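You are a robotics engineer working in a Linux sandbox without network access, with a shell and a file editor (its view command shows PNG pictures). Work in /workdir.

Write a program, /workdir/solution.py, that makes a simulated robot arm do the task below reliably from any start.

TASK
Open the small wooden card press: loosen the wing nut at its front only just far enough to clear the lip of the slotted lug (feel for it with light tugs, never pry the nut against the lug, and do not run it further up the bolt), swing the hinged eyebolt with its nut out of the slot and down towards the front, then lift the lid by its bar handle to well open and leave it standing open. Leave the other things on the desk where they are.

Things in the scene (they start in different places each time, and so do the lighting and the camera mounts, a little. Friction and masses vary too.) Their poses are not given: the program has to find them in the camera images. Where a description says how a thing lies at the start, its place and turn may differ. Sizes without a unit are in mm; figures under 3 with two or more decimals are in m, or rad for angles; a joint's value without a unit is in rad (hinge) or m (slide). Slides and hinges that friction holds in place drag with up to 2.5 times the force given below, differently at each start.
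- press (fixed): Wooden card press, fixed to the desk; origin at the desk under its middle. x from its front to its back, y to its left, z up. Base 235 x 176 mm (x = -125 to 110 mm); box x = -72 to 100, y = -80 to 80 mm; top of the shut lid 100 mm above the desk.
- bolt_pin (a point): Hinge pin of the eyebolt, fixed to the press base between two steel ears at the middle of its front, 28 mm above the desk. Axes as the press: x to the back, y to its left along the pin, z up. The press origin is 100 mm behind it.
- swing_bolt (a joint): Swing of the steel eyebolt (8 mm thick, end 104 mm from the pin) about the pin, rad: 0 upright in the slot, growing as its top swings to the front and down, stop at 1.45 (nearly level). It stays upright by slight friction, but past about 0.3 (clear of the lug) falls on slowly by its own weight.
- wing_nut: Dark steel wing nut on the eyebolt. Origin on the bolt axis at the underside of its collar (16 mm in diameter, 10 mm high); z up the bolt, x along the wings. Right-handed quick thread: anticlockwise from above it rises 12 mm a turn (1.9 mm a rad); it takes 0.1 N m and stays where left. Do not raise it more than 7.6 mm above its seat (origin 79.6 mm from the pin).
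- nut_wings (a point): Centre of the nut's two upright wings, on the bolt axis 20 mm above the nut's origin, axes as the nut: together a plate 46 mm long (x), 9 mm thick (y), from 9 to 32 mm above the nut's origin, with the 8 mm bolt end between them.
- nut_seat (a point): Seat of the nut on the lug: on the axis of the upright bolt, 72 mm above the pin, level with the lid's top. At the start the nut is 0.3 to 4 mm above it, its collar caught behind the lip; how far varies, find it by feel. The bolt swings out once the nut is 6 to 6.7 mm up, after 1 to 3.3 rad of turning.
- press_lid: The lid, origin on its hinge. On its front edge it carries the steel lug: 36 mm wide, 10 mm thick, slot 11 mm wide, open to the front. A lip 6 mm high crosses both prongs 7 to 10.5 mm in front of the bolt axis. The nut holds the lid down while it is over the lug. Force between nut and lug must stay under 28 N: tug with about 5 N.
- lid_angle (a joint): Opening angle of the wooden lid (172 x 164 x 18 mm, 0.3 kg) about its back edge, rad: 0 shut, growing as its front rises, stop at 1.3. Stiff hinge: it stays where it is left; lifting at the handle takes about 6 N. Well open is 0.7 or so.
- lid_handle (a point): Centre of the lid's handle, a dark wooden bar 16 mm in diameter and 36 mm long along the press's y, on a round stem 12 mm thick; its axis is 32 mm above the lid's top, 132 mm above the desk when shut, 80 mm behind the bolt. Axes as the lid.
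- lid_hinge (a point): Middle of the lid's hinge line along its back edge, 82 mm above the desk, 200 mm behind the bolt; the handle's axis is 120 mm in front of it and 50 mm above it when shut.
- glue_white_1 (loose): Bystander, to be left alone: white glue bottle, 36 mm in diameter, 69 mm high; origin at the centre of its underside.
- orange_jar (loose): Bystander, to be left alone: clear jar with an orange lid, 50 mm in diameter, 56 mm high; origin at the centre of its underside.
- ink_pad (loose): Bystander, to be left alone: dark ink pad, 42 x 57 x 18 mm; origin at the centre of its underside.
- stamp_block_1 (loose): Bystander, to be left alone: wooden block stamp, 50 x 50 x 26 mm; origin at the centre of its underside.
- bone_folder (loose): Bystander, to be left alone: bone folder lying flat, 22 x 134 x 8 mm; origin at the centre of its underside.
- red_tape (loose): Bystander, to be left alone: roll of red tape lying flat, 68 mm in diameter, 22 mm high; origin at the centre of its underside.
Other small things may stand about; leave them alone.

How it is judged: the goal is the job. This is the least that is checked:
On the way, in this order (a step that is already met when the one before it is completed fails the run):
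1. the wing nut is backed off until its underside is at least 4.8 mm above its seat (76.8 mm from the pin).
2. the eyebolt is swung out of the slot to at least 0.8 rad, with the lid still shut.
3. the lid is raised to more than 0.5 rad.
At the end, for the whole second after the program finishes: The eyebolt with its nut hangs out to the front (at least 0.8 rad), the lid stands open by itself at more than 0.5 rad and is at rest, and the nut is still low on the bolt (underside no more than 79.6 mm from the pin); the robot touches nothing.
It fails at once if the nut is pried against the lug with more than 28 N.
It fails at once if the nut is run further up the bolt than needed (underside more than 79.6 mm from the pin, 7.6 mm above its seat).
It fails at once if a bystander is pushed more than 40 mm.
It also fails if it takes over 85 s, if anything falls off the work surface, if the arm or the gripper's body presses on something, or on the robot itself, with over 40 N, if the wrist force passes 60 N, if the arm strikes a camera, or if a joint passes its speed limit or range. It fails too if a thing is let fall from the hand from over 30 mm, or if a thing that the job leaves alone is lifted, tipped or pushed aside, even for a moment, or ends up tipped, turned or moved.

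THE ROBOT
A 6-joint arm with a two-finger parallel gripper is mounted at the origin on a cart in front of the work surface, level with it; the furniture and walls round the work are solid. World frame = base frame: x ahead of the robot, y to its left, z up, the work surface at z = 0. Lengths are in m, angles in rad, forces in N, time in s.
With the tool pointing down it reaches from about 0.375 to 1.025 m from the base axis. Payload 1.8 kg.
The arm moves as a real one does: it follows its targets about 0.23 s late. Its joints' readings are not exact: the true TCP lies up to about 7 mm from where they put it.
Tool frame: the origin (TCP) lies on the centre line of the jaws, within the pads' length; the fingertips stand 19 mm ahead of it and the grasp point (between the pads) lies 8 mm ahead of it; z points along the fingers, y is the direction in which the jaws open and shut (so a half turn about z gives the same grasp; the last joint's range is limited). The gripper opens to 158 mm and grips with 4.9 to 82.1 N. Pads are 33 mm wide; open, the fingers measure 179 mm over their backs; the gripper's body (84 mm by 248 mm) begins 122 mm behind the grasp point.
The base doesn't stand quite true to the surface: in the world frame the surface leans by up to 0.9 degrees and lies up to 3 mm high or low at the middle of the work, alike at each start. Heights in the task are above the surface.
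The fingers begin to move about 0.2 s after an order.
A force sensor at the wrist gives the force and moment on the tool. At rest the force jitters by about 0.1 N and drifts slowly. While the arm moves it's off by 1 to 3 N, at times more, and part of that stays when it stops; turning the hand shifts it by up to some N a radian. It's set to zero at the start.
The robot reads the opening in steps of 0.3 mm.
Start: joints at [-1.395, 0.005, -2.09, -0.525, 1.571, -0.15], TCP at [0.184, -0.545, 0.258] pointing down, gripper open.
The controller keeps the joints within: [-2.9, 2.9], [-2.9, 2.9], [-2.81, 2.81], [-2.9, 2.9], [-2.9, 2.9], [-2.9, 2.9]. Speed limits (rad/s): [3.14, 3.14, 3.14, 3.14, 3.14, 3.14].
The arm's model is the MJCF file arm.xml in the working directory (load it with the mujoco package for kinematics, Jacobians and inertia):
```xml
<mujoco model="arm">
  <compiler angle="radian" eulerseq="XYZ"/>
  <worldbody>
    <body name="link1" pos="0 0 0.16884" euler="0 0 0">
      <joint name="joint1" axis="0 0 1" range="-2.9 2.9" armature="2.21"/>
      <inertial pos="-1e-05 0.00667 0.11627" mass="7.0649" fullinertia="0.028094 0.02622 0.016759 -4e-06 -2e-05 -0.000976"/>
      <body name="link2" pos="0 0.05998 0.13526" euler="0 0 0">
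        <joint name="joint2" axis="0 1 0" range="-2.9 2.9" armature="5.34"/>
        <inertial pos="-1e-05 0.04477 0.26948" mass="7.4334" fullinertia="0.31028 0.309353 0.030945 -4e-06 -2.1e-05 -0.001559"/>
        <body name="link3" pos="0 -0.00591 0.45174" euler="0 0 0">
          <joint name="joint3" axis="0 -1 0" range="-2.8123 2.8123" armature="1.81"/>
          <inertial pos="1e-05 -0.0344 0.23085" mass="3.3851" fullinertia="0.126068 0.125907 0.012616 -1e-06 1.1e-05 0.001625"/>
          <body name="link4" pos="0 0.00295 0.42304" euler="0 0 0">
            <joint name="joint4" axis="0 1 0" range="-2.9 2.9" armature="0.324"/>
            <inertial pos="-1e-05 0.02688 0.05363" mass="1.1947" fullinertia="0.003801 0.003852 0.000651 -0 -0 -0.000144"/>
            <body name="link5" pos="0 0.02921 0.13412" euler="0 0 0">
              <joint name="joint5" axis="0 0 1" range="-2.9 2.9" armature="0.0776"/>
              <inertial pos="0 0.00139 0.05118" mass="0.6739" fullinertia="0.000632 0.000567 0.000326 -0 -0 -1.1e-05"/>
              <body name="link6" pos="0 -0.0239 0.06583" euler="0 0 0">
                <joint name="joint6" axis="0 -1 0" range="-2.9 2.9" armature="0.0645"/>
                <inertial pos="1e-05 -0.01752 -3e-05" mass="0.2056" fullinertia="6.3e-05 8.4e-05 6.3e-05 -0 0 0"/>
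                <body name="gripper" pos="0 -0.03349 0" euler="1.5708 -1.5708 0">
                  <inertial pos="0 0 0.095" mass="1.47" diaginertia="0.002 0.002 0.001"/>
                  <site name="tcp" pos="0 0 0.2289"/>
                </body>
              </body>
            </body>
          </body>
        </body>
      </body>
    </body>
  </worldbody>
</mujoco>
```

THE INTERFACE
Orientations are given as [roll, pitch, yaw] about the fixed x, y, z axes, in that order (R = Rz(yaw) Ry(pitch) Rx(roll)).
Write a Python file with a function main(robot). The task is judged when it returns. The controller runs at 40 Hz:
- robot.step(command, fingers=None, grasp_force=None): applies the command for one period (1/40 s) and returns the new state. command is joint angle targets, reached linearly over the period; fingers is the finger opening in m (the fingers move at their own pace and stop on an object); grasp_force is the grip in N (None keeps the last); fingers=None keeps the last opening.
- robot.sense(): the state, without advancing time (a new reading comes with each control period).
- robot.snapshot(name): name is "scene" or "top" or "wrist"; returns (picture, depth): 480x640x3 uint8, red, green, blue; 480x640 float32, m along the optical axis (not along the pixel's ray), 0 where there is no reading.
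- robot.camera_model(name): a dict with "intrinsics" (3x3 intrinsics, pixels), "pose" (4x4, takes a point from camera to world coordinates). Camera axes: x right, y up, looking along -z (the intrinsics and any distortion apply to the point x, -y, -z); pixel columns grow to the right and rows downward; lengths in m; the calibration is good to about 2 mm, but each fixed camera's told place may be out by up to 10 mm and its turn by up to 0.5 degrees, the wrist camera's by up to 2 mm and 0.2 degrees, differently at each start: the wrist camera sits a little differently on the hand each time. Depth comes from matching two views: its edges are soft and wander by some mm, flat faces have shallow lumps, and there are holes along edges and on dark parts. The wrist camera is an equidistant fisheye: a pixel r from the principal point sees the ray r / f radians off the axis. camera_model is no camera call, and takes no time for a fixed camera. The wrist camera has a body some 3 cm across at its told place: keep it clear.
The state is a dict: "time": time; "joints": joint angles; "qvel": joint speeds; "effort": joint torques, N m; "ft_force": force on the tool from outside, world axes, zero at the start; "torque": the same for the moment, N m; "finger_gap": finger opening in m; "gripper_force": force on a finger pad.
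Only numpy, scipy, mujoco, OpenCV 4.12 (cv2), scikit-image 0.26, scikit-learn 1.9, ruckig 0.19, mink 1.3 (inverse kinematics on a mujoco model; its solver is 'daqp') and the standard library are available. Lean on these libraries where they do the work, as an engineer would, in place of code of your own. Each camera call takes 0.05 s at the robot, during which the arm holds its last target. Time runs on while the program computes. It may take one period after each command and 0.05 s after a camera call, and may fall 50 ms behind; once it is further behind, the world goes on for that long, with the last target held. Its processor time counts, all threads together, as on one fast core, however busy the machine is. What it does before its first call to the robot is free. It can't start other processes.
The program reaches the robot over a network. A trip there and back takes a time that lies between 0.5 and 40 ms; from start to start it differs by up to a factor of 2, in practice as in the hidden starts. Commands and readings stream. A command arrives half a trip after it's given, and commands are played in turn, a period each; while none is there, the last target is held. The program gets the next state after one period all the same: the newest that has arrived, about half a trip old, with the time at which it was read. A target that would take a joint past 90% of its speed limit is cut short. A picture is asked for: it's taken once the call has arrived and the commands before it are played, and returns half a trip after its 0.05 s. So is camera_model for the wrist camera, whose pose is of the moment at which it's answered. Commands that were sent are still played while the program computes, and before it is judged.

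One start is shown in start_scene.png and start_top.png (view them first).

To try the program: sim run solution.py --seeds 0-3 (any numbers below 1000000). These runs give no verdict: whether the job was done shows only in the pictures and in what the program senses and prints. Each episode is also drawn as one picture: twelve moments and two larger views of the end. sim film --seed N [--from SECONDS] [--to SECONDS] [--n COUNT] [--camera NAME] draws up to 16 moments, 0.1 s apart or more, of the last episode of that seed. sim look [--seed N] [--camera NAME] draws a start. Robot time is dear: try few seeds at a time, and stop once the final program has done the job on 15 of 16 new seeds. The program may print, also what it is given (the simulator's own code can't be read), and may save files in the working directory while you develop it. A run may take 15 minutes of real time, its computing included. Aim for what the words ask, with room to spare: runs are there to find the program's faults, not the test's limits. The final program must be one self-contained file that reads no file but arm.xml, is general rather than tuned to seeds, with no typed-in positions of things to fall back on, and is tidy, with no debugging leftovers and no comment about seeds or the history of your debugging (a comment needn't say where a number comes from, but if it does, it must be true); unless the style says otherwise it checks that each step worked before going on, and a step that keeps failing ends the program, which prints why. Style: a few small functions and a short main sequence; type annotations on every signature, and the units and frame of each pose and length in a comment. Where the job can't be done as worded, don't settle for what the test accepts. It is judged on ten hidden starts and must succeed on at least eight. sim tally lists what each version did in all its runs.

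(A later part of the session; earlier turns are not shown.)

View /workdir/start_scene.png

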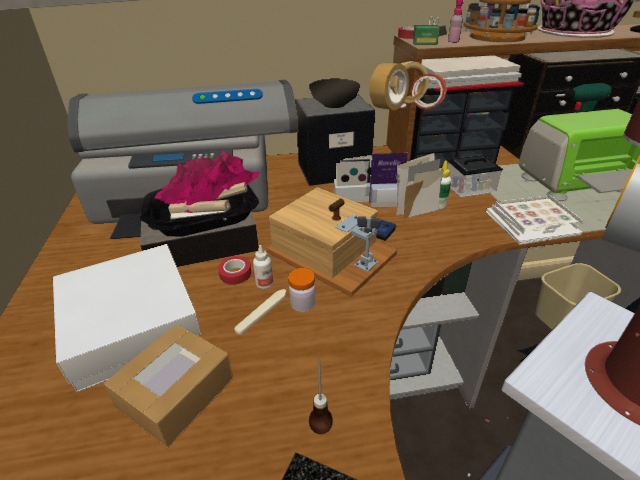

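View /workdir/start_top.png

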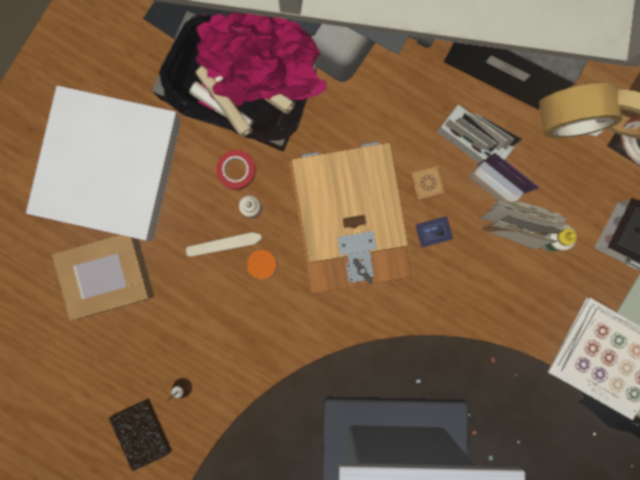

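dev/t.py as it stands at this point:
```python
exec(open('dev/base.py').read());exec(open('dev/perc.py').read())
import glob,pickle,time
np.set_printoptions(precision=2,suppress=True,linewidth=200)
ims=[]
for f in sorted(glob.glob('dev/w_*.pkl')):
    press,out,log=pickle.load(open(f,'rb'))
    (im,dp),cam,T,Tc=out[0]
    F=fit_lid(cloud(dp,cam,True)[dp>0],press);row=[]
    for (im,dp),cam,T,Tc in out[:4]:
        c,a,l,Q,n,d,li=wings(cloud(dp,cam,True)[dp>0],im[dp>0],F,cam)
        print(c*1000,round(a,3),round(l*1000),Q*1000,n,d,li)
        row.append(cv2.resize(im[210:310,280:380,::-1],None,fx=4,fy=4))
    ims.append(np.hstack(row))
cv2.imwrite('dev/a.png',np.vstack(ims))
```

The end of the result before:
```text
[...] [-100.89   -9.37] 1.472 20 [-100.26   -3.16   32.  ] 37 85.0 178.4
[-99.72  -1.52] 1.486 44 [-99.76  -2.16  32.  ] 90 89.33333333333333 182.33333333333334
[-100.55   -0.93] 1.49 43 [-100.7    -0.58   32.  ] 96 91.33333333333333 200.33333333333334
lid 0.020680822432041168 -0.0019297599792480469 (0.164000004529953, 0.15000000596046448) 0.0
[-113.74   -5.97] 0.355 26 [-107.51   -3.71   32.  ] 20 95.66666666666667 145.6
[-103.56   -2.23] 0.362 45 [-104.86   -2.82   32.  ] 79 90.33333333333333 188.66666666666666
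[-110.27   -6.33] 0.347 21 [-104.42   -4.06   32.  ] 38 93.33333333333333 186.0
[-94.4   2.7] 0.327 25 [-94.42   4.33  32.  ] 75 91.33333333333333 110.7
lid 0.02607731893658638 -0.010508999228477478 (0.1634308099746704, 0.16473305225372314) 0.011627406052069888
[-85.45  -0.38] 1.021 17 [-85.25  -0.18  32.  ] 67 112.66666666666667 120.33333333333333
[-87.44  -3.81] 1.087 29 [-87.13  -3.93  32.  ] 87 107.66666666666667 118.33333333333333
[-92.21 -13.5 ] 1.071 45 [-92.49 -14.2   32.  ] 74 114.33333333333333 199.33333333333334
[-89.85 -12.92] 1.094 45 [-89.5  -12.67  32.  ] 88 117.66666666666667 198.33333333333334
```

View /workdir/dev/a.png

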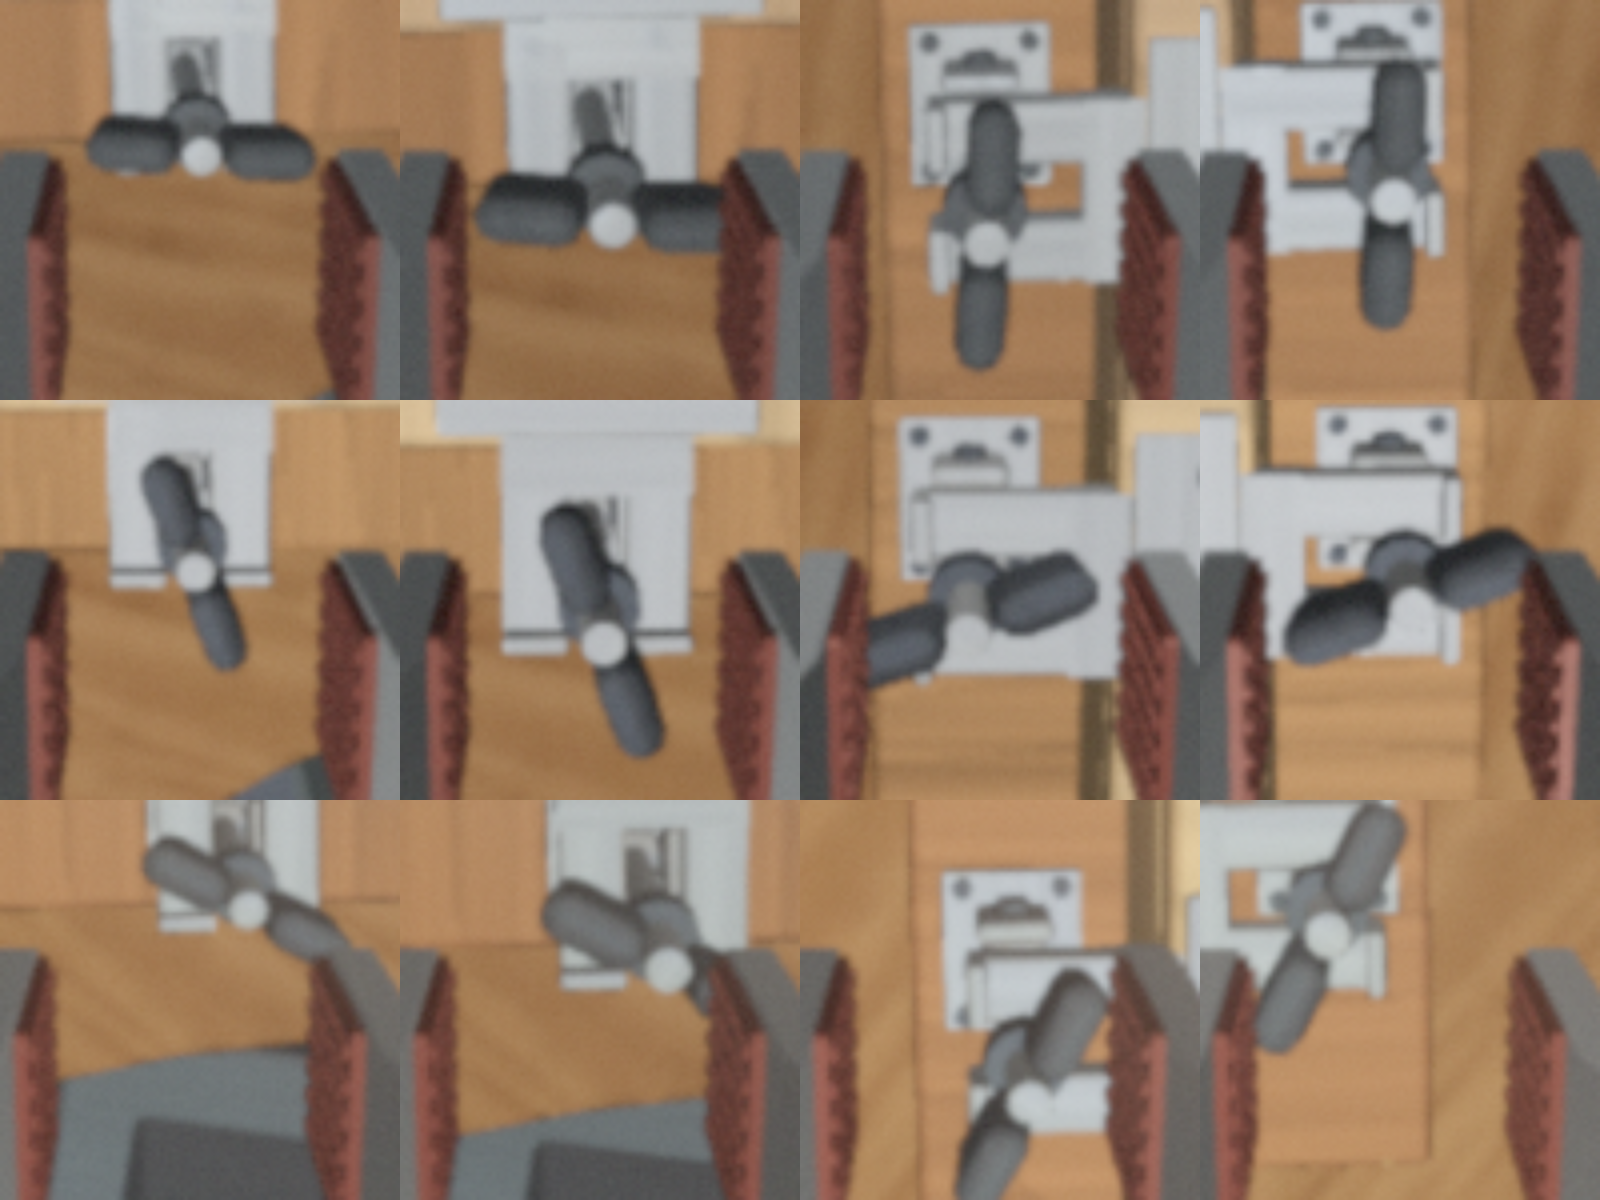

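```bash
cd /workdir; cat > dev/perc.py <<'E'
def to_local(T, points):
    return (points - T[:3, 3]) @ T[:3, :3]

def footprint(xy):
    cell=.0007
    corner = xy.min(0) - 8 * cell
    ij = np.round((xy - corner) / cell).astype(int)
    grid = np.zeros(ij.max(0) + 9, np.uint8)
    grid[ij[:, 0], ij[:, 1]] = 1
    grid = cv2.morphologyEx(grid, cv2.MORPH_CLOSE, np.ones((3, 3)))
    grid = cv2.morphologyEx(grid, cv2.MORPH_OPEN, cv2.getStructuringElement(cv2.MORPH_ELLIPSE, (5, 5)))
    return np.argwhere(grid) * cell + corner

def look(arm):
    arm.hold(.5)
    im,dp=arm.robot.snapshot('wrist');cam=arm.robot.camera_model('wrist')
    arm.views.append((im,dp,cam))
    return cloud(dp,cam,True)[dp>0],im[dp>0].mean(1),cam['pose'][:3,3]

def lid_plane(points, guess):
    P = to_local(guess, points)
    top = P[(abs(P[:, 0] - .04) < .035) & (abs(P[:, 1]) < .06) & (abs(P[:, 2] - .1) < .02)]
    a, b, c = np.linalg.lstsq(np.c_[top[:, :2], np.ones(len(top))], top[:, 2], rcond=None)[0]
    level = guess @ pose(z=c)
    level[:3, :3] = level[:3, :3] @ Rotation.from_rotvec([b, -a, 0]).as_matrix()
    return level

def bar(P, x):
    near = (np.hypot(P[:, 0] - x, P[:, 1]) < .045) & (P[:, 2] > .024) & (P[:, 2] < .045)
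    blob = footprint(P[near, :2])
    axis = np.linalg.eigh(np.cov(blob.T))[1][:, 1]
    print('bar',blob.mean(0)*1000,np.arctan(axis[1] / axis[0]),np.ptp(blob@axis),np.percentile(P[near,2],85))
    return blob.mean(0), np.arctan(axis[1] / axis[0])

def bolt_end(view, seat):
    points,g,eye=view
    P=to_local(seat,points);eye=to_local(seat,eye)
    c,a=bar(P,0)
    r=np.linalg.norm(P[:, :2] - c, axis=1)
    hi=(P[:,2]>.026)&(P[:,2]<.042)
    dark = np.median(g[hi&(r<.022)]); light = np.percentile(g[hi&(r<.006)], 90)
    b = hi & (r<.007) & (g > (dark + light) / 2)
    Q = eye + (P[b] - eye) * ((.032 - eye[2]) / (P[b, 2] - eye[2]))[:, None]
    print('bolt',Q.mean(0)*1000,b.sum(),dark,light)
    return Q.mean(0)[:2],a
E
(cat dev/base.py dev/perc.py; cat <<'E'
import pickle,time
np.set_printoptions(precision=2,suppress=True,linewidth=200)
def main(robot):
    arm=Arm(robot);arm.views=[]
    press=find_press(robot)
    q=arm.ik(press@pose(-.1,0,.26)@DOWN,np.array([.1,0,-2.2,-.6,1.57,0]))
    arm.move_joints(q,fingers=0.12)
    arm.move_joints(arm.ik(press@pose(-.1,0,.20)@DOWN,arm.q))
    v=look(arm);L=lid_plane(v[0],press);P=to_local(L,v[0])
    n,a=bar(P,-.1);h,_=bar(P,-.02)
    yaw=np.arctan2(*(h-n)[::-1]);seat=L@pose(*n,yaw=yaw);a-=yaw
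    q6=arm.q[5]-yaw-a;k=np.floor((2.75-q6)/np.pi);a-=k*np.pi;q6+=k*np.pi
    res=[]
    for d in(np.pi,0):
        arm.move_joints(arm.ik(seat@pose(z=.07,yaw=a+d)@DOWN,np.r_[arm.q[:5],q6-d]))
        res.append(bolt_end(look(arm),seat))
    seat=seat@pose(*np.mean([r[0] for r in res],0))
    a+=np.mean([(r[1]-a+np.pi/2)%np.pi-np.pi/2 for r in res]);print('a',a,'q6',q6)
    pin=seat@pose(z=-.072)
    def T(th=0,y=0,z=0,t=0): return pin@pose(pitch=-th/.1)@pose(0,y,.107+z+t*.0019,yaw=a+t)@DOWN
    def F(n=1): return np.mean([l[2]['ft_force'] for l in arm.log[-n:]],0)@pin[:3,:3]
    arm.hold(.5,fingers=.025,grasp_force=20)
    arm.move_joints(arm.ik(T(),arm.q),speed=.3);arm.tag='down';arm.hold(1.0);F0=F(10)
    arm.tag='grip';arm.hold(1.2,fingers=0.0);print('grip',F(10)-F0,arm.state['finger_gap'])
    def sweep(name,ax,sg,t,lim=5):
        arm.tag=name;x=0
        while sg*(F(3)-F0)[ax]*(1 if ax==0 else -1)<lim and abs(x)<.005:
            x+=sg*.001*DT;arm.step(arm.ik(T(t=t,**{['th','y','z'][ax]:x}),arm.q))
        arm.hold(.8);print(name,x*1000,F(10)-F0)
        for s in np.linspace(1,0,10): arm.step(arm.ik(T(t=t,**{['th','y','z'][ax]:x*s}),arm.q))
        arm.hold(.6)
    if abs(F(10)-F0).max()<12:
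      sweep('fwd',0,1,0);sweep('back',0,-1,0);sweep('left',1,1,0);sweep('right',1,-1,0)
      arm.tag='turn'
      for t in np.linspace(0,.9,60):
        arm.step(arm.ik(T(t=t),arm.q))
        if abs(F(3)-F0).max()>12: break
      arm.hold(.8);print('turned',t,F(10)-F0)
      arm.tag='open';arm.hold(1,fingers=.025);print('open',F(10)-F0);F0=F(10)
      arm.tag='grip2';arm.hold(1,fingers=0);print('grip',F(10)-F0)
      sweep('fwd2',0,1,t);sweep('back2',0,-1,t)
    pickle.dump((pin,a,arm.views,[(t,arm.fk(q),arm.fk(s['joints']),s) for t,q,s in arm.log]),open('dev/c_%d.pkl'%(press[0,3]*1000),'wb'))
E
) > dev/p2.py; sim run dev/p2.py --seeds 1-2
```

```text
seed 1: ran (45.49 s, 0.42 s of it while the program computed)
  peaks (forces smoothed over 0.04 s; joint_speed as a share of its limit): {'wrist_N': 22.53, 'joint_speed': 0.64}
  printed:
    coarse 0.015537984 0.524 0.17200000000000004 0.15707963267948966
    bar [-91.67 -12.62] 1.0969693652081283 0.04476694820277679 0.03383992220381675
    bar [-12.31 -11.84] -1.4995629928762766 0.03620731814087267 0.03993272930423893
    bar [-0.53 -2.38] 1.0908847239616 0.04603255763496554 0.0336883616521729
    bolt [-0.85 -2.9  32.  ] 87 113.66666666666667 193.66666666666666
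    bar [ 2.57 -1.97] 1.0812062061526768 0.045376906015645514 0.03403993106344751
    bolt [ 2.54 -1.99 32.  ] 86 121.0 200.36666666666667
    a -2.055547188532655 q6 2.048400245350275
    grip [-1.64  0.01  1.89] 0.008775
    fwd 5.0249999999999835 [1.34 1.57 6.29]
    back -0.6499999999999999 [-6.75  3.78 10.78]
    left 4.899999999999984 [-2.08 -5.35  2.96]
    right -5.0249999999999835 [-11.84   1.8   20.16]
    turned 0.0 [-9.85 -0.09 17.86]
    open [-0.16  0.09  0.16]
    grip [ 0.71 -0.37 -0.79]
    fwd2 3.099999999999995 [  6.32  -2.98 -14.75]
    back2 -0.6999999999999997 [-7.33 -2.52 -3.99]
seed 2: stopped at 3.82 s: the program stopped with an error, or used up its computing time (3.82 s, 0.25 s of it while the program computed)
  peaks (forces smoothed over 0.04 s; joint_speed as a share of its limit): {'wrist_N': 2.61, 'joint_speed': 0.38}
  printed:
    Traceback (most recent call last):
      File "/workdir/dev/p2.py", line 154, in main
        arm.move_joints(arm.ik(seat@pose(z=.07,yaw=a+d)@DOWN,np.r_[arm.q[:5],q6-d]))
                        ~~~~~~^^^^^^^^^^^^^^^^^^^^^^^^^^^^^^^^^^^^^^^^^^^^^^^^^^^^^
      File "/workdir/dev/p2.py", line 44, in ik
        raise Failure("pose out of reach")
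    program.Failure: pose out of reach
    coarse 0.01998567 0.5680000000000001 0.128 -0.20943951023931956
    bar [-104.45   -2.42] 0.3780630562631164 0.04536904689309998 0.03256695969373455
    bar [-25.78  -2.43] 1.5402448093241812 0.03672513729541382 0.03988337561453217
seed 1 drawn, picture: /workdir/pics/film_9_1.png
seed 2 drawn, picture: /workdir/pics/film_9_2.png
2 run
```

```bash
cd /workdir; ls dev; cat > dev/t.py <<'E'
import glob,pickle,numpy as np
np.set_printoptions(precision=2,suppress=True,linewidth=200)
pin,a,views,log=pickle.load(open(glob.glob('dev/c_*.pkl')[0],'rb'))
R=pin[:3,:3];loc=lambda T:((T[:3,3]-pin[:3,3])@R-[0,0,.107])*1000
dn=[l for l in log if l[0]=='down'][-10:]
F0=np.mean([l[3]['ft_force'] for l in dn],0);M0=np.mean([l[3]['torque'] for l in dn],0)
for i,(t,Tc,Tm,s) in enumerate(log):
    if t and i%7==0: print(t,round(s['time'],2),loc(Tc),loc(Tm),(s['ft_force']-F0)@R,(s['torque']-M0)@R,round(s['finger_gap']*1000,1),round(s['gripper_force'],1))
E
python3 dev/t.py
```

```text
a.png
b.png
base.py
c_524.pkl
grab.py
grab_1799219888468.pkl
grab_1799219888660.pkl
grab_1799219888769.pkl
grab_1799219888818.pkl
p1.py
p2.py
perc.py
t.py
v1.py
v2.py
w_124000580.pkl
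w_128000568.pkl
w_172000524.pkl
down 9.86 [-0.  0. -0.] [1.24 0.47 5.46] [ 0.23 -0.28 -0.05] [-0.   -0.01 -0.  ] 25.0 0.0
down 10.03 [-0.  0. -0.] [0.3  0.14 1.15] [ 0.04 -0.14 -0.19] [ 0.01 -0.    0.  ] 25.0 0.0
down 10.21 [-0.  0. -0.] [0.33 0.08 0.54] [-0.01  0.02  0.32] [0.   0.01 0.01] 25.0 0.0
down 10.38 [-0.  0. -0.] [0.18 0.07 0.27] [ 0.1  -0.19  0.05] [ 0.    0.01 -0.  ] 25.0 0.0
down 10.56 [-0.  0. -0.] [0.08 0.07 0.12] [ 0.02 -0.12 -0.12] [-0.    0.01  0.01] 25.0 0.0
down 10.73 [-0.  0. -0.] [0.04 0.06 0.04] [ 0.04 -0.1   0.07] [-0. -0. -0.] 25.0 0.0
grip 10.91 [-0.  0. -0.] [0.02 0.06 0.02] [ 0.2  -0.08  0.  ] [-0. -0. -0.] 25.0 0.0
grip 11.08 [-0.  0. -0.] [0.01 0.06 0.01] [-0.02  0.15  0.33] [ 0.   -0.02 -0.  ] 18.5 0.0
grip 11.26 [-0.  0. -0.] [-0.07  0.1  -0.  ] [-1.32  0.15  1.81] [ 0.02  0.37 -0.08] 8.8 20.0
grip 11.43 [-0.  0. -0.] [-0.06  0.1  -0.01] [-1.98  0.21  1.97] [ 0.04  0.47 -0.08] 8.8 20.0
grip 11.61 [-0.  0. -0.] [-0.06  0.1  -0.01] [-1.92  0.09  2.04] [ 0.03  0.47 -0.07] 8.8 20.0
grip 11.78 [-0.  0. -0.] [-0.06  0.1  -0.  ] [-1.61 -0.13  1.73] [ 0.03  0.45 -0.08] 8.8 20.0
grip 11.96 [-0.  0. -0.] [-0.06  0.1  -0.01] [-1.71  0.04  2.04] [ 0.03  0.44 -0.08] 8.8 20.0
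fwd 12.13 [-0.13  0.   -0.  ] [-0.06  0.1  -0.01] [-1.88 -0.03  1.85] [ 0.03  0.45 -0.08] 8.8 20.0
fwd 12.31 [-0.32  0.   -0.  ] [-0.08  0.1  -0.01] [-1.71  0.18  2.56] [ 0.03  0.5  -0.08] 8.8 20.0
fwd 12.48 [-0.51  0.   -0.  ] [-0.11  0.09 -0.03] [-2.42  0.03  4.29] [ 0.03  0.65 -0.09] 8.8 20.0
fwd 12.66 [-0.7  0.  -0. ] [-0.15  0.09 -0.05] [-2.7   0.1   5.73] [ 0.03  0.74 -0.1 ] 8.8 20.0
fwd 12.83 [-0.88  0.   -0.  ] [-0.19  0.09 -0.07] [-2.78  0.1   7.1 ] [ 0.03  0.83 -0.1 ] 8.8 20.0
fwd 13.01 [-1.07  0.   -0.01] [-0.23  0.09 -0.09] [-3.33 -0.04  8.51] [ 0.02  0.99 -0.1 ] 8.8 20.0
fwd 13.18 [-1.26  0.   -0.01] [-0.26  0.08 -0.1 ] [-3.49  0.25  9.75] [ 0.03  1.15 -0.09] 8.8 20.0
fwd 13.36 [-1.44  0.   -0.01] [-0.3   0.08 -0.12] [-3.88  0.1  10.95] [ 0.02  1.28 -0.1 ] 8.8 20.0
fwd 13.53 [-1.63  0.   -0.01] [-0.33  0.07 -0.13] [-4.32  0.26 12.25] [ 0.03  1.4  -0.11] 8.8 20.0
fwd 13.71 [-1.82  0.   -0.02] [-0.37  0.07 -0.15] [-4.61  0.12 12.89] [ 0.02  1.5  -0.1 ] 8.8 20.0
fwd 13.88 [-2.01  0.   -0.02] [-0.4   0.06 -0.16] [-4.72  0.07 13.83] [ 0.02  1.57 -0.1 ] 8.8 20.0
fwd 14.06 [-2.19  0.   -0.02] [-0.42  0.07 -0.18] [-4.32  0.3  13.7 ] [ 0.03  1.5  -0.11] 8.8 20.0
fwd 14.23 [-2.38  0.   -0.03] [-0.53  0.01 -0.15] [-2.72  0.73 11.63] [ 0.17  1.04 -0.08] 8.8 20.0
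fwd 14.41 [-2.57  0.   -0.03] [-0.72  0.   -0.15] [-2.98  1.05 11.33] [ 0.2   1.04 -0.08] 8.8 20.0
fwd 14.58 [-2.75  0.   -0.04] [-0.91 -0.   -0.15] [-3.25  1.13 11.34] [ 0.21  1.05 -0.08] 8.8 20.0
fwd 14.76 [-2.94  0.   -0.04] [-1.1  -0.01 -0.15] [-2.78  1.28 11.36] [ 0.22  1.05 -0.09] 8.8 20.0
fwd 14.93 [-3.13  0.   -0.05] [-1.29 -0.01 -0.15] [-3.08  1.19 11.53] [ 0.25  1.05 -0.08] 8.8 20.0
fwd 15.11 [-3.32  0.   -0.05] [-1.48 -0.01 -0.15] [-2.95  0.76 11.27] [ 0.24  1.05 -0.09] 8.8 20.0
fwd 15.28 [-3.5   0.   -0.06] [-1.67 -0.01 -0.15] [-3.05  0.89 11.14] [ 0.26  1.04 -0.08] 8.8 20.0
fwd 15.46 [-3.69  0.   -0.06] [-1.86 -0.01 -0.16] [-2.96  0.9  11.5 ] [ 0.27  1.05 -0.08] 8.8 20.0
fwd 15.63 [-3.88  0.   -0.07] [-2.05 -0.01 -0.16] [-3.08  0.94 11.08] [ 0.28  1.05 -0.07] 8.8 20.0
fwd 15.81 [-4.07  0.   -0.08] [-2.24 -0.02 -0.16] [-2.86  1.34 11.32] [ 0.29  1.05 -0.08] 8.8 20.0
fwd 15.98 [-4.25  0.   -0.08] [-2.43 -0.02 -0.16] [-2.97  1.17 11.25] [ 0.3   1.03 -0.08] 8.8 20.0
fwd 16.16 [-4.44  0.   -0.09] [-2.59 -0.02 -0.16] [-2.77  1.25 10.76] [ 0.31  0.96 -0.08] 8.8 20.0
fwd 16.33 [-4.63  0.   -0.1 ] [-2.75 -0.02 -0.16] [-2.16  1.26 10.54] [ 0.31  0.84 -0.08] 8.8 20.0
fwd 16.51 [-4.81  0.   -0.11] [-2.9  -0.02 -0.16] [-2.    1.08  9.81] [ 0.34  0.73 -0.08] 8.8 20.0
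fwd 16.68 [-5.    0.   -0.12] [-3.03 -0.03 -0.15] [-1.1   1.33  9.22] [ 0.34  0.55 -0.08] 8.8 20.0
fwd 16.86 [-5.19  0.   -0.13] [-3.15 -0.03 -0.14] [-0.39  1.4   8.11] [ 0.36  0.35 -0.07] 8.8 20.0
fwd 17.03 [-5.37  0.   -0.14] [-3.27 -0.04 -0.13] [0.53 1.17 7.48] [ 0.37  0.16 -0.07] 8.8 20.0
fwd 17.21 [-5.37  0.   -0.14] [-3.39 -0.04 -0.13] [0.98 1.8  6.66] [ 0.38 -0.03 -0.07] 8.8 20.0
fwd 17.38 [-5.37  0.   -0.14] [-3.42 -0.04 -0.12] [1.39 1.89 6.2 ] [ 0.39 -0.08 -0.07] 8.8 20.0
fwd 17.56 [-5.37  0.   -0.14] [-3.43 -0.05 -0.13] [1.25 1.46 6.25] [ 0.4  -0.09 -0.07] 8.8 20.0
fwd 17.73 [-5.37  0.   -0.14] [-3.43 -0.05 -0.12] [1.39 1.48 6.39] [ 0.39 -0.09 -0.08] 8.8 20.0
fwd 17.91 [-4.18 -0.   -0.08] [-3.44 -0.04 -0.13] [1.49 1.49 6.4 ] [ 0.39 -0.08 -0.07] 8.8 20.0
fwd 18.08 [-0.01  0.    0.01] [-3.4  -0.02 -0.13] [1.55 1.39 6.5 ] [ 0.37 -0.16 -0.08] 8.8 20.0
fwd 18.26 [-0.01  0.    0.01] [-1.83 -0.05 -0.05] [0.25 1.69 4.36] [ 0.44  0.18 -0.09] 8.8 20.0
fwd 18.43 [-0.01  0.    0.01] [-0.47 -0.06 -0.04] [-0.34  1.59  3.24] [ 0.46  0.05 -0.11] 8.8 20.0
fwd 18.61 [-0.01  0.    0.01] [-0.11 -0.09 -0.04] [-0.44  2.51  3.51] [ 0.66  0.1  -0.1 ] 8.8 20.0
back 18.78 [ 0.11  0.   -0.  ] [-0.06 -0.11 -0.05] [-1.4   2.99  4.39] [ 0.83  0.28 -0.08] 8.8 20.0
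back 18.96 [ 0.29  0.   -0.  ] [ 0.   -0.13 -0.07] [-2.04  3.22  5.5 ] [ 0.99  0.58 -0.07] 8.8 20.0
back 19.13 [ 0.48  0.   -0.  ] [ 0.09 -0.14 -0.09] [-3.73  3.6   7.43] [ 1.09  1.01 -0.07] 8.8 20.0
back 19.31 [ 0.67  0.   -0.  ] [ 0.18 -0.14 -0.11] [-4.81  3.4   8.91] [ 1.11  1.33 -0.07] 8.8 20.0
back 19.48 [ 0.7  0.  -0. ] [ 0.26 -0.15 -0.13] [-6.2   3.37  9.95] [ 1.12  1.65 -0.08] 8.8 20.0
back 19.66 [ 0.7  0.  -0. ] [ 0.29 -0.15 -0.14] [-6.83  3.6  10.8 ] [ 1.12  1.76 -0.08] 8.8 20.0
back 19.83 [ 0.7  0.  -0. ] [ 0.29 -0.15 -0.14] [-6.7   3.78 10.42] [ 1.13  1.77 -0.08] 8.8 20.0
back 20.01 [ 0.7  0.  -0. ] [ 0.29 -0.15 -0.14] [-6.64  3.97 10.63] [ 1.13  1.76 -0.07] 8.8 20.0
back 20.18 [ 0.62  0.   -0.  ] [ 0.3  -0.15 -0.14] [-6.79  3.54 10.52] [ 1.12  1.77 -0.07] 8.8 20.0
back 20.36 [0.08 0.   0.  ] [ 0.3  -0.15 -0.14] [-7.03  3.91 10.62] [ 1.13  1.77 -0.07] 8.8 20.0
back 20.53 [-0.  0.  0.] [ 0.29 -0.15 -0.14] [-6.85  3.62 10.61] [ 1.12  1.77 -0.07] 8.8 20.0
back 20.71 [-0.  0.  0.] [ 0.31 -0.15 -0.14] [-7.41  3.72 10.44] [ 1.12  2.03 -0.07] 8.8 20.0
back 20.88 [-0.  0.  0.] [ 0.31 -0.15 -0.15] [-8.07  3.61 11.25] [ 1.13  2.14 -0.06] 8.8 20.0
left 21.06 [-0.    0.07  0.  ] [ 0.31 -0.15 -0.15] [-8.01  3.8  11.66] [ 1.13  2.13 -0.07] 8.8 20.0
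left 21.23 [-0.    0.25  0.  ] [ 0.3  -0.15 -0.15] [-7.89  3.99 11.36] [ 1.13  2.12 -0.07] 8.8 20.0
left 21.41 [-0.    0.42  0.  ] [ 0.31 -0.15 -0.15] [-7.8   3.8  11.16] [ 1.12  2.13 -0.06] 8.8 20.0
left 21.58 [-0.   0.6  0. ] [ 0.31 -0.15 -0.15] [-7.77  3.73 11.28] [ 1.13  2.12 -0.05] 8.8 20.0
left 21.76 [-0.    0.77  0.  ] [ 0.3  -0.12 -0.14] [-7.76  3.73 11.43] [ 1.07  2.07 -0.05] 8.8 20.0
left 21.93 [-0.    0.95  0.  ] [ 0.28 -0.07 -0.13] [-7.11  3.11 10.34] [ 0.92  1.9  -0.06] 8.8 20.0
left 22.11 [-0.    1.12  0.  ] [ 0.27 -0.05 -0.13] [-6.58  3.04  9.83] [ 0.9   1.78 -0.06] 8.8 20.0
left 22.28 [-0.   1.3  0. ] [ 0.26 -0.02 -0.12] [-6.35  2.67  9.6 ] [ 0.85  1.68 -0.06] 8.8 20.0
left 22.46 [-0.    1.47  0.  ] [ 0.25  0.01 -0.12] [-5.92  2.29  9.29] [ 0.79  1.59 -0.06] 8.8 20.0
left 22.63 [-0.    1.65  0.  ] [ 0.25  0.03 -0.11] [-5.81  2.2   8.94] [ 0.73  1.49 -0.05] 8.8 20.0
left 22.81 [-0.    1.82  0.  ] [ 0.23  0.06 -0.11] [-5.24  2.26  8.57] [ 0.69  1.41 -0.05] 8.8 20.0
left 22.98 [-0.  2.  0.] [ 0.23  0.08 -0.1 ] [-5.04  1.91  8.24] [ 0.64  1.31 -0.04] 8.8 20.0
left 23.16 [-0.    2.17  0.  ] [ 0.22  0.11 -0.1 ] [-4.65  1.56  8.01] [ 0.59  1.22 -0.04] 8.8 20.0
left 23.33 [-0.    2.35  0.  ] [ 0.21  0.13 -0.09] [-4.56  1.73  7.77] [ 0.53  1.14 -0.04] 8.8 20.0
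left 23.51 [-0.    2.52  0.  ] [ 0.2   0.16 -0.09] [-4.1   1.44  7.21] [ 0.48  1.04 -0.04] 8.8 20.0
left 23.68 [-0.   2.7  0. ] [ 0.19  0.18 -0.08] [-3.98  1.45  6.62] [ 0.43  0.95 -0.04] 8.8 20.0
left 23.86 [-0.    2.87  0.  ] [ 0.19  0.21 -0.08] [-3.75  1.22  6.44] [ 0.39  0.86 -0.03] 8.8 20.0
left 24.03 [-0.    3.05  0.  ] [ 0.2   0.24 -0.08] [-4.32  0.62  6.35] [ 0.32  1.19 -0.04] 8.8 20.0
left 24.21 [-0.    3.22  0.  ] [ 0.17  0.33 -0.08] [-5.16 -0.34  6.48] [ 0.05  1.32 -0.04] 8.8 20.0
left 24.38 [-0.   3.4  0. ] [ 0.13  0.41 -0.07] [-4.84 -0.98  6.  ] [-0.17  1.28 -0.06] 8.8 20.0
left 24.56 [-0.    3.57  0.  ] [ 0.09  0.52 -0.07] [-4.55 -2.5   6.08] [-0.64  1.2  -0.06] 8.8 20.0
left 24.73 [-0.    3.75  0.  ] [ 0.09  0.57 -0.07] [-4.17 -3.12  5.62] [-0.83  1.17 -0.05] 8.8 20.0
left 24.91 [-0.    3.92  0.  ] [ 0.08  0.6  -0.06] [-4.1  -3.65  5.16] [-0.91  1.09 -0.05] 8.8 20.0
left 25.08 [-0.   4.1  0. ] [ 0.07  0.63 -0.06] [-3.46 -3.71  5.09] [-0.99  1.01 -0.05] 8.8 20.0
left 25.26 [-0.    4.27  0.  ] [ 0.06  0.66 -0.05] [-3.39 -4.27  4.72] [-1.05  0.91 -0.05] 8.8 20.0
left 25.43 [-0.    4.45  0.  ] [ 0.05  0.68 -0.05] [-2.99 -4.38  4.52] [-1.13  0.83 -0.05] 8.8 20.0
left 25.61 [-0.    4.62  0.  ] [ 0.04  0.71 -0.04] [-2.89 -4.43  4.1 ] [-1.2   0.75 -0.04] 8.8 20.0
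left 25.78 [-0.   4.8  0. ] [ 0.04  0.74 -0.04] [-2.59 -4.8   3.78] [-1.25  0.67 -0.03] 8.8 20.0
left 25.96 [-0.   4.9  0. ] [ 0.03  0.76 -0.04] [-2.36 -5.06  3.09] [-1.33  0.58 -0.03] 8.8 20.0
left 26.13 [-0.   4.9  0. ] [ 0.02  0.78 -0.03] [-2.18 -5.25  2.8 ] [-1.38  0.51 -0.03] 8.8 20.0
left 26.31 [-0.   4.9  0. ] [ 0.02  0.78 -0.03] [-2.1  -5.42  2.91] [-1.39  0.51 -0.02] 8.8 20.0
left 26.48 [-0.   4.9  0. ] [ 0.02  0.79 -0.03] [-1.87 -5.36  3.18] [-1.38  0.51 -0.03] 8.8 20.0
left 26.66 [-0.   4.9  0. ] [ 0.02  0.79 -0.03] [-1.82 -5.5   2.85] [-1.39  0.51 -0.03] 8.8 20.0
left 26.83 [-0.    2.18 -0.  ] [ 0.02  0.79 -0.03] [-2.09 -5.2   2.86] [-1.39  0.51 -0.02] 8.8 20.0
left 27.01 [-0.  0. -0.] [ 0.02  0.79 -0.03] [-2.05 -5.18  3.15] [-1.38  0.52 -0.04] 8.8 20.0
left 27.18 [-0.  0. -0.] [ 0.03  0.68 -0.06] [-3.19 -4.72  5.54] [-1.23  0.76 -0.11] 8.8 20.0
left 27.36 [-0.  0. -0.] [ 0.06  0.55 -0.1 ] [-4.55 -4.16  8.31] [-1.08  1.26 -0.11] 8.8 20.0
left 27.53 [-0.  0. -0.] [ 0.07  0.53 -0.1 ] [-4.81 -3.53  8.48] [-1.04  1.33 -0.12] 8.8 20.0
right 27.71 [-0.   -0.17 -0.  ] [ 0.07  0.52 -0.1 ] [-4.67 -3.79  8.58] [-1.02  1.34 -0.12] 8.8 20.0
right 27.88 [-0.   -0.35 -0.  ] [ 0.08  0.5  -0.11] [-4.59 -3.58  8.99] [-0.98  1.39 -0.11] 8.8 20.0
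right 28.06 [-0.   -0.52 -0.  ] [ 0.08  0.48 -0.11] [-5.17 -3.32  9.39] [-0.93  1.46 -0.12] 8.8 20.0
right 28.23 [-0.  -0.7 -0. ] [ 0.09  0.45 -0.12] [-5.33 -3.28  9.65] [-0.88  1.52 -0.12] 8.8 20.0
right 28.41 [-0.   -0.87 -0.  ] [ 0.1   0.43 -0.12] [-5.48 -3.1  10.06] [-0.83  1.6  -0.12] 8.8 20.0
right 28.58 [-0.   -1.05 -0.  ] [ 0.1   0.4  -0.13] [-5.75 -3.06 10.31] [-0.78  1.68 -0.13] 8.8 20.0
right 28.76 [-0.   -1.22 -0.  ] [ 0.11  0.38 -0.13] [-6.21 -2.73 10.81] [-0.74  1.75 -0.13] 8.8 20.0
right 28.93 [-0.  -1.4 -0. ] [ 0.11  0.35 -0.14] [-6.19 -2.61 11.47] [-0.68  1.82 -0.12] 8.8 20.0
right 29.11 [-0.   -1.57 -0.  ] [ 0.12  0.33 -0.14] [-6.65 -2.27 11.72] [-0.63  1.88 -0.12] 8.8 20.0
right 29.28 [-0.   -1.75 -0.  ] [ 0.13  0.3  -0.15] [-6.73 -1.98 11.99] [-0.57  1.97 -0.13] 8.8 20.0
right 29.46 [-0.   -1.92 -0.  ] [ 0.13  0.28 -0.15] [-7.04 -1.92 12.73] [-0.53  2.04 -0.12] 8.8 20.0
right 29.63 [-0.  -2.1 -0. ] [ 0.14  0.25 -0.16] [-7.18 -1.89 13.01] [-0.48  2.11 -0.13] 8.8 20.0
right 29.81 [-0.   -2.27 -0.  ] [ 0.15  0.23 -0.16] [-7.85 -1.44 13.44] [-0.43  2.19 -0.13] 8.8 20.0
right 29.98 [-0.   -2.45 -0.  ] [ 0.15  0.2  -0.17] [-7.78 -1.45 13.5 ] [-0.38  2.24 -0.14] 8.8 20.0
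right 30.16 [-0.   -2.62 -0.  ] [ 0.16  0.18 -0.18] [-8.3  -1.09 14.06] [-0.32  2.33 -0.13] 8.8 20.0
right 30.33 [-0.  -2.8 -0. ] [ 0.16  0.16 -0.18] [-8.67 -0.95 14.61] [-0.27  2.39 -0.14] 8.8 20.0
right 30.51 [-0.   -2.97 -0.  ] [ 0.17  0.13 -0.19] [-8.44 -0.88 14.89] [-0.22  2.46 -0.14] 8.8 20.0
right 30.68 [-0.   -3.15 -0.  ] [ 0.18  0.1  -0.19] [-8.61 -0.25 15.33] [-0.17  2.54 -0.14] 8.8 20.0
right 30.86 [-0.   -3.32 -0.  ] [ 0.18  0.08 -0.2 ] [-8.97 -0.24 15.89] [-0.12  2.61 -0.14] 8.8 20.0
right 31.03 [-0.  -3.5 -0. ] [ 0.19  0.06 -0.2 ] [-9.36 -0.13 16.19] [-0.07  2.67 -0.13] 8.8 20.0
right 31.21 [-0.   -3.67 -0.  ] [ 0.2   0.03 -0.21] [-9.47  0.28 16.51] [-0.02  2.74 -0.13] 8.8 20.0
right 31.38 [-0.   -3.85 -0.  ] [ 0.2   0.01 -0.22] [-9.75 -0.11 16.95] [ 0.04  2.82 -0.14] 8.8 20.0
right 31.56 [-0.   -4.02 -0.  ] [ 0.2  -0.01 -0.22] [-9.84  0.39 17.59] [ 0.09  2.89 -0.14] 8.8 20.0
right 31.73 [-0.  -4.2 -0. ] [ 0.21 -0.04 -0.23] [-10.62   0.73  17.96] [ 0.14  2.96 -0.15] 8.8 20.0
right 31.91 [-0.   -4.37 -0.  ] [ 0.22 -0.06 -0.23] [-10.39   1.14  18.18] [ 0.19  3.03 -0.14] 8.8 20.0
right 32.08 [-0.   -4.55 -0.  ] [ 0.23 -0.09 -0.24] [-10.72   1.04  18.42] [ 0.25  3.1  -0.14] 8.8 20.0
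right 32.26 [-0.   -4.72 -0.  ] [ 0.23 -0.11 -0.25] [-11.18   1.34  18.72] [ 0.3   3.17 -0.14] 8.8 20.0
right 32.43 [-0.  -4.9 -0. ] [ 0.24 -0.13 -0.25] [-11.45   1.62  19.27] [ 0.35  3.23 -0.13] 8.8 20.0
right 32.61 [-0.   -5.02 -0.  ] [ 0.24 -0.16 -0.26] [-11.66   1.7   19.8 ] [ 0.41  3.31 -0.15] 8.8 20.0
right 32.78 [-0.   -5.02 -0.  ] [ 0.24 -0.17 -0.26] [-11.99   1.82  20.01] [ 0.45  3.36 -0.13] 8.8 20.0
right 32.96 [-0.   -5.02 -0.  ] [ 0.25 -0.18 -0.26] [-11.92   1.93  20.01] [ 0.46  3.37 -0.14] 8.8 20.0
right 33.13 [-0.   -5.02 -0.  ] [ 0.25 -0.18 -0.26] [-11.71   1.63  20.12] [ 0.46  3.38 -0.14] 8.8 20.0
right 33.31 [-0.   -5.02 -0.  ] [ 0.25 -0.18 -0.26] [-11.83   1.59  20.21] [ 0.46  3.38 -0.14] 8.8 20.0
right 33.48 [-0.   -2.79 -0.  ] [ 0.24 -0.18 -0.27] [-11.92   1.57  20.2 ] [ 0.46  3.37 -0.14] 8.8 20.0
right 33.66 [-0.  0. -0.] [ 0.25 -0.18 -0.26] [-11.77   1.89  20.13] [ 0.45  3.38 -0.13] 8.8 20.0
right 33.83 [-0.  0. -0.] [ 0.22 -0.08 -0.25] [-10.65   0.77  18.82] [ 0.18  3.07 -0.04] 8.8 20.0
right 34.01 [-0.  0. -0.] [ 0.19 -0.01 -0.23] [-10.01  -0.03  17.84] [-0.02  2.85 -0.02] 8.8 20.0
right 34.18 [-0.  0. -0.] [ 0.19  0.01 -0.23] [-9.56 -0.08 17.9 ] [-0.05  2.81  0.  ] 8.8 20.0
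turn 34.36 [-0.  0. -0.] [ 0.19  0.01 -0.23] [-9.99 -0.04 17.81] [-0.05  2.8   0.  ] 8.8 20.0
turn 34.53 [-0.  0. -0.] [ 0.19  0.01 -0.23] [-9.74 -0.09 17.75] [-0.05  2.8  -0.  ] 8.8 20.0
turn 34.71 [-0.  0. -0.] [ 0.19  0.01 -0.23] [-10.11  -0.31  17.9 ] [-0.06  2.79 -0.  ] 8.8 20.0
turn 34.88 [-0.  0. -0.] [ 0.19  0.01 -0.23] [-9.98  0.1  18.17] [-0.06  2.8  -0.01] 8.8 20.0
open 35.06 [-0.  0. -0.] [ 0.19  0.01 -0.23] [-9.79 -0.06 17.65] [-0.06  2.8   0.  ] 8.8 20.0
open 35.23 [-0.  0. -0.] [ 0.19  0.01 -0.23] [-9.66  0.02 17.66] [-0.06  2.8   0.01] 8.8 20.0
open 35.41 [-0.  0. -0.] [-0.1   0.69 -0.8 ] [1.75 2.34 1.  ] [ 0.19 -0.09 -0.  ] 23.7 0.0
open 35.58 [-0.  0. -0.] [-0.37  0.18 -0.95] [ 0.08 -0.63  0.76] [-0.06 -0.05 -0.  ] 25.0 0.0
open 35.76 [-0.  0. -0.] [-0.54  0.21 -1.05] [ 0.34 -0.21  0.37] [-0.02 -0.03  0.  ] 25.0 0.0
open 35.93 [-0.  0. -0.] [-0.65  0.21 -1.11] [ 0.27 -0.01  0.46] [ 0.01 -0.03 -0.01] 25.0 0.0
grip2 36.11 [-0.  0. -0.] [-0.48  0.13 -0.54] [-0.25 -0.45  0.05] [-0.01 -0.01 -0.  ] 25.0 0.0
grip2 36.28 [-0.  0. -0.] [-0.43  0.16 -0.35] [-0.05  0.11 -0.18] [-0.   -0.02 -0.  ] 22.8 0.0
grip2 36.46 [-0.  0. -0.] [-0.38 -0.07 -0.28] [ 0.62 -0.29 -0.63] [-0.05 -0.28 -0.01] 8.8 20.0
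grip2 36.63 [-0.  0. -0.] [-0.38 -0.07 -0.28] [ 0.21 -0.06 -0.68] [-0.05 -0.25 -0.02] 8.8 20.0
grip2 36.81 [-0.  0. -0.] [-0.38 -0.07 -0.28] [ 0.46 -0.29 -0.52] [-0.04 -0.23 -0.01] 8.8 20.0
grip2 36.98 [-0.  0. -0.] [-0.38 -0.07 -0.28] [ 0.61 -0.41 -0.69] [-0.05 -0.23 -0.01] 8.8 20.0
fwd2 37.16 [-0.13  0.   -0.  ] [-0.38 -0.07 -0.28] [ 0.29 -0.17 -0.37] [-0.04 -0.24 -0.01] 8.8 20.0
fwd2 37.33 [-0.32  0.   -0.  ] [-0.31 -0.07 -0.27] [-0.21 -0.07 -1.38] [-0.05  0.01 -0.01] 8.8 20.0
fwd2 37.51 [-0.51  0.   -0.  ] [-0.55 -0.07 -0.25] [ 0.5  -0.53 -2.7 ] [-0.05 -0.19 -0.02] 8.8 20.0
fwd2 37.68 [-0.7  0.  -0. ] [-0.77 -0.06 -0.25] [ 0.71 -0.23 -3.53] [-0.06 -0.22 -0.02] 8.8 20.0
fwd2 37.86 [-0.88  0.   -0.  ] [-0.94 -0.06 -0.24] [ 0.72 -0.14 -3.78] [-0.05 -0.2  -0.01] 8.8 20.0
fwd2 38.03 [-1.07  0.   -0.01] [-1.12 -0.06 -0.23] [ 0.44 -0.54 -4.19] [-0.05 -0.19 -0.02] 8.8 20.0
fwd2 38.21 [-1.26  0.   -0.01] [-1.31 -0.06 -0.23] [ 0.69 -0.44 -4.58] [-0.06 -0.18 -0.01] 8.8 20.0
fwd2 38.38 [-1.44  0.   -0.01] [-1.49 -0.05 -0.23] [ 0.72 -0.2  -4.87] [-0.06 -0.18 -0.01] 8.8 20.0
fwd2 38.56 [-1.63  0.   -0.01] [-1.67 -0.05 -0.22] [ 0.7  -0.22 -5.4 ] [-0.13 -0.16 -0.01] 8.8 20.0
fwd2 38.73 [-1.82  0.   -0.02] [-1.85 -0.03 -0.22] [ 0.74 -0.8  -5.62] [-0.2  -0.15 -0.01] 8.8 20.0
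fwd2 38.91 [-2.01  0.   -0.02] [-2.04 -0.02 -0.22] [ 0.66 -0.92 -6.06] [-0.29 -0.14 -0.01] 8.8 20.0
fwd2 39.08 [-2.19  0.   -0.02] [-2.21 -0.01 -0.21] [ 0.49 -1.25 -6.9 ] [-0.37 -0.18 -0.01] 8.8 20.0
fwd2 39.26 [-2.38  0.   -0.03] [-2.37  0.   -0.21] [ 1.19 -1.29 -7.15] [-0.45 -0.26 -0.01] 8.8 20.0
fwd2 39.43 [-2.57  0.   -0.03] [-2.52  0.01 -0.2 ] [ 1.8 -1.7 -8.1] [-0.53 -0.39 -0.02] 8.8 20.0
fwd2 39.61 [-2.75  0.   -0.04] [-2.68  0.01 -0.19] [ 2.29 -2.14 -9.2 ] [-0.62 -0.54 -0.04] 8.8 20.0
fwd2 39.78 [-2.94  0.   -0.04] [-2.83  0.02 -0.17] [  2.87  -2.35 -10.45] [-0.69 -0.77 -0.05] 8.8 20.0
fwd2 39.96 [-3.13  0.   -0.05] [-2.97  0.04 -0.16] [  4.17  -2.89 -12.21] [-0.77 -1.05 -0.05] 8.8 20.0
fwd2 40.13 [-3.32  0.   -0.05] [-3.11  0.04 -0.15] [  5.21  -2.7  -13.36] [-0.82 -1.33 -0.05] 8.8 20.0
fwd2 40.31 [-3.32  0.   -0.05] [-3.23  0.05 -0.14] [  6.06  -2.78 -14.22] [-0.82 -1.53 -0.05] 8.8 20.0
fwd2 40.48 [-3.32  0.   -0.05] [-3.26  0.04 -0.13] [  6.19  -2.82 -14.56] [-0.83 -1.59 -0.05] 8.8 20.0
fwd2 40.66 [-3.32  0.   -0.05] [-3.27  0.05 -0.13] [  6.21  -3.08 -14.82] [-0.84 -1.6  -0.06] 8.8 20.0
fwd2 40.83 [-3.32  0.   -0.05] [-3.28  0.04 -0.13] [  6.13  -2.65 -14.76] [-0.83 -1.6  -0.05] 8.8 20.0
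fwd2 41.01 [-2.58  0.   -0.03] [-3.28  0.04 -0.13] [  6.45  -2.74 -14.72] [-0.83 -1.6  -0.05] 8.8 20.0
fwd2 41.18 [-0.  0.  0.] [-3.3   0.05 -0.14] [  6.88  -2.94 -14.51] [-0.84 -1.85 -0.05] 8.8 20.0
fwd2 41.36 [-0.  0.  0.] [-2.92  0.08 -0.03] [  7.27  -2.93 -20.38] [-0.81 -2.1  -0.03] 8.8 20.0
fwd2 41.53 [-0.  0.  0.] [-2.54  0.09 -0.06] [  4.35  -2.81 -17.77] [-0.79 -1.53 -0.02] 9.1 20.0
fwd2 41.71 [-0.  0.  0.] [-2.46  0.09 -0.06] [  4.32  -2.74 -17.54] [-0.79 -1.47 -0.02] 9.1 20.0
back2 41.88 [ 0.11  0.   -0.  ] [-1.78  0.08 -0.08] [  1.99  -3.18 -14.88] [-0.78 -0.8  -0.02] 8.8 20.0
back2 42.06 [ 0.29  0.   -0.  ] [-0.73  0.03 -0.11] [  0.43  -2.57 -12.76] [-0.77 -0.26 -0.02] 8.8 20.0
back2 42.23 [ 0.48  0.   -0.  ] [-0.17  0.02 -0.14] [ -1.43  -2.69 -10.22] [-0.75  0.34 -0.02] 8.8 20.0
back2 42.41 [ 0.67  0.   -0.  ] [-0.03  0.02 -0.19] [-4.55 -2.42 -7.01] [-0.75  1.18 -0.02] 8.8 20.0
back2 42.58 [ 0.75  0.   -0.  ] [ 0.08  0.01 -0.22] [-6.63 -2.42 -4.46] [-0.74  1.75 -0.02] 8.8 20.0
back2 42.76 [ 0.75  0.   -0.  ] [ 0.12  0.01 -0.23] [-7.27 -2.73 -3.82] [-0.74  1.93 -0.02] 8.8 20.0
back2 42.93 [ 0.75  0.   -0.  ] [ 0.14  0.01 -0.23] [-7.52 -2.55 -4.12] [-0.72  1.95 -0.02] 8.8 20.0
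back2 43.11 [ 0.75  0.   -0.  ] [ 0.14  0.01 -0.23] [-7.63 -2.34 -3.96] [-0.74  1.96 -0.01] 8.8 20.0
back2 43.28 [ 0.75  0.   -0.  ] [ 0.14  0.01 -0.23] [-7.66 -2.22 -3.72] [-0.74  1.96 -0.02] 8.8 20.0
back2 43.46 [ 0.25  0.   -0.  ] [ 0.14  0.01 -0.23] [-7.74 -2.46 -3.65] [-0.73  1.96 -0.02] 8.8 20.0
back2 43.63 [-0.  0.  0.] [ 0.14  0.01 -0.23] [-7.5  -2.57 -3.51] [-0.73  1.96 -0.02] 8.8 20.0
back2 43.81 [-0.  0.  0.] [ 0.15  0.01 -0.24] [-8.29 -2.54 -3.53] [-0.73  2.22 -0.02] 8.8 20.0
back2 43.98 [-0.  0.  0.] [ 0.15  0.01 -0.24] [-8.66 -2.32 -3.02] [-0.72  2.35 -0.02] 8.8 20.0
```

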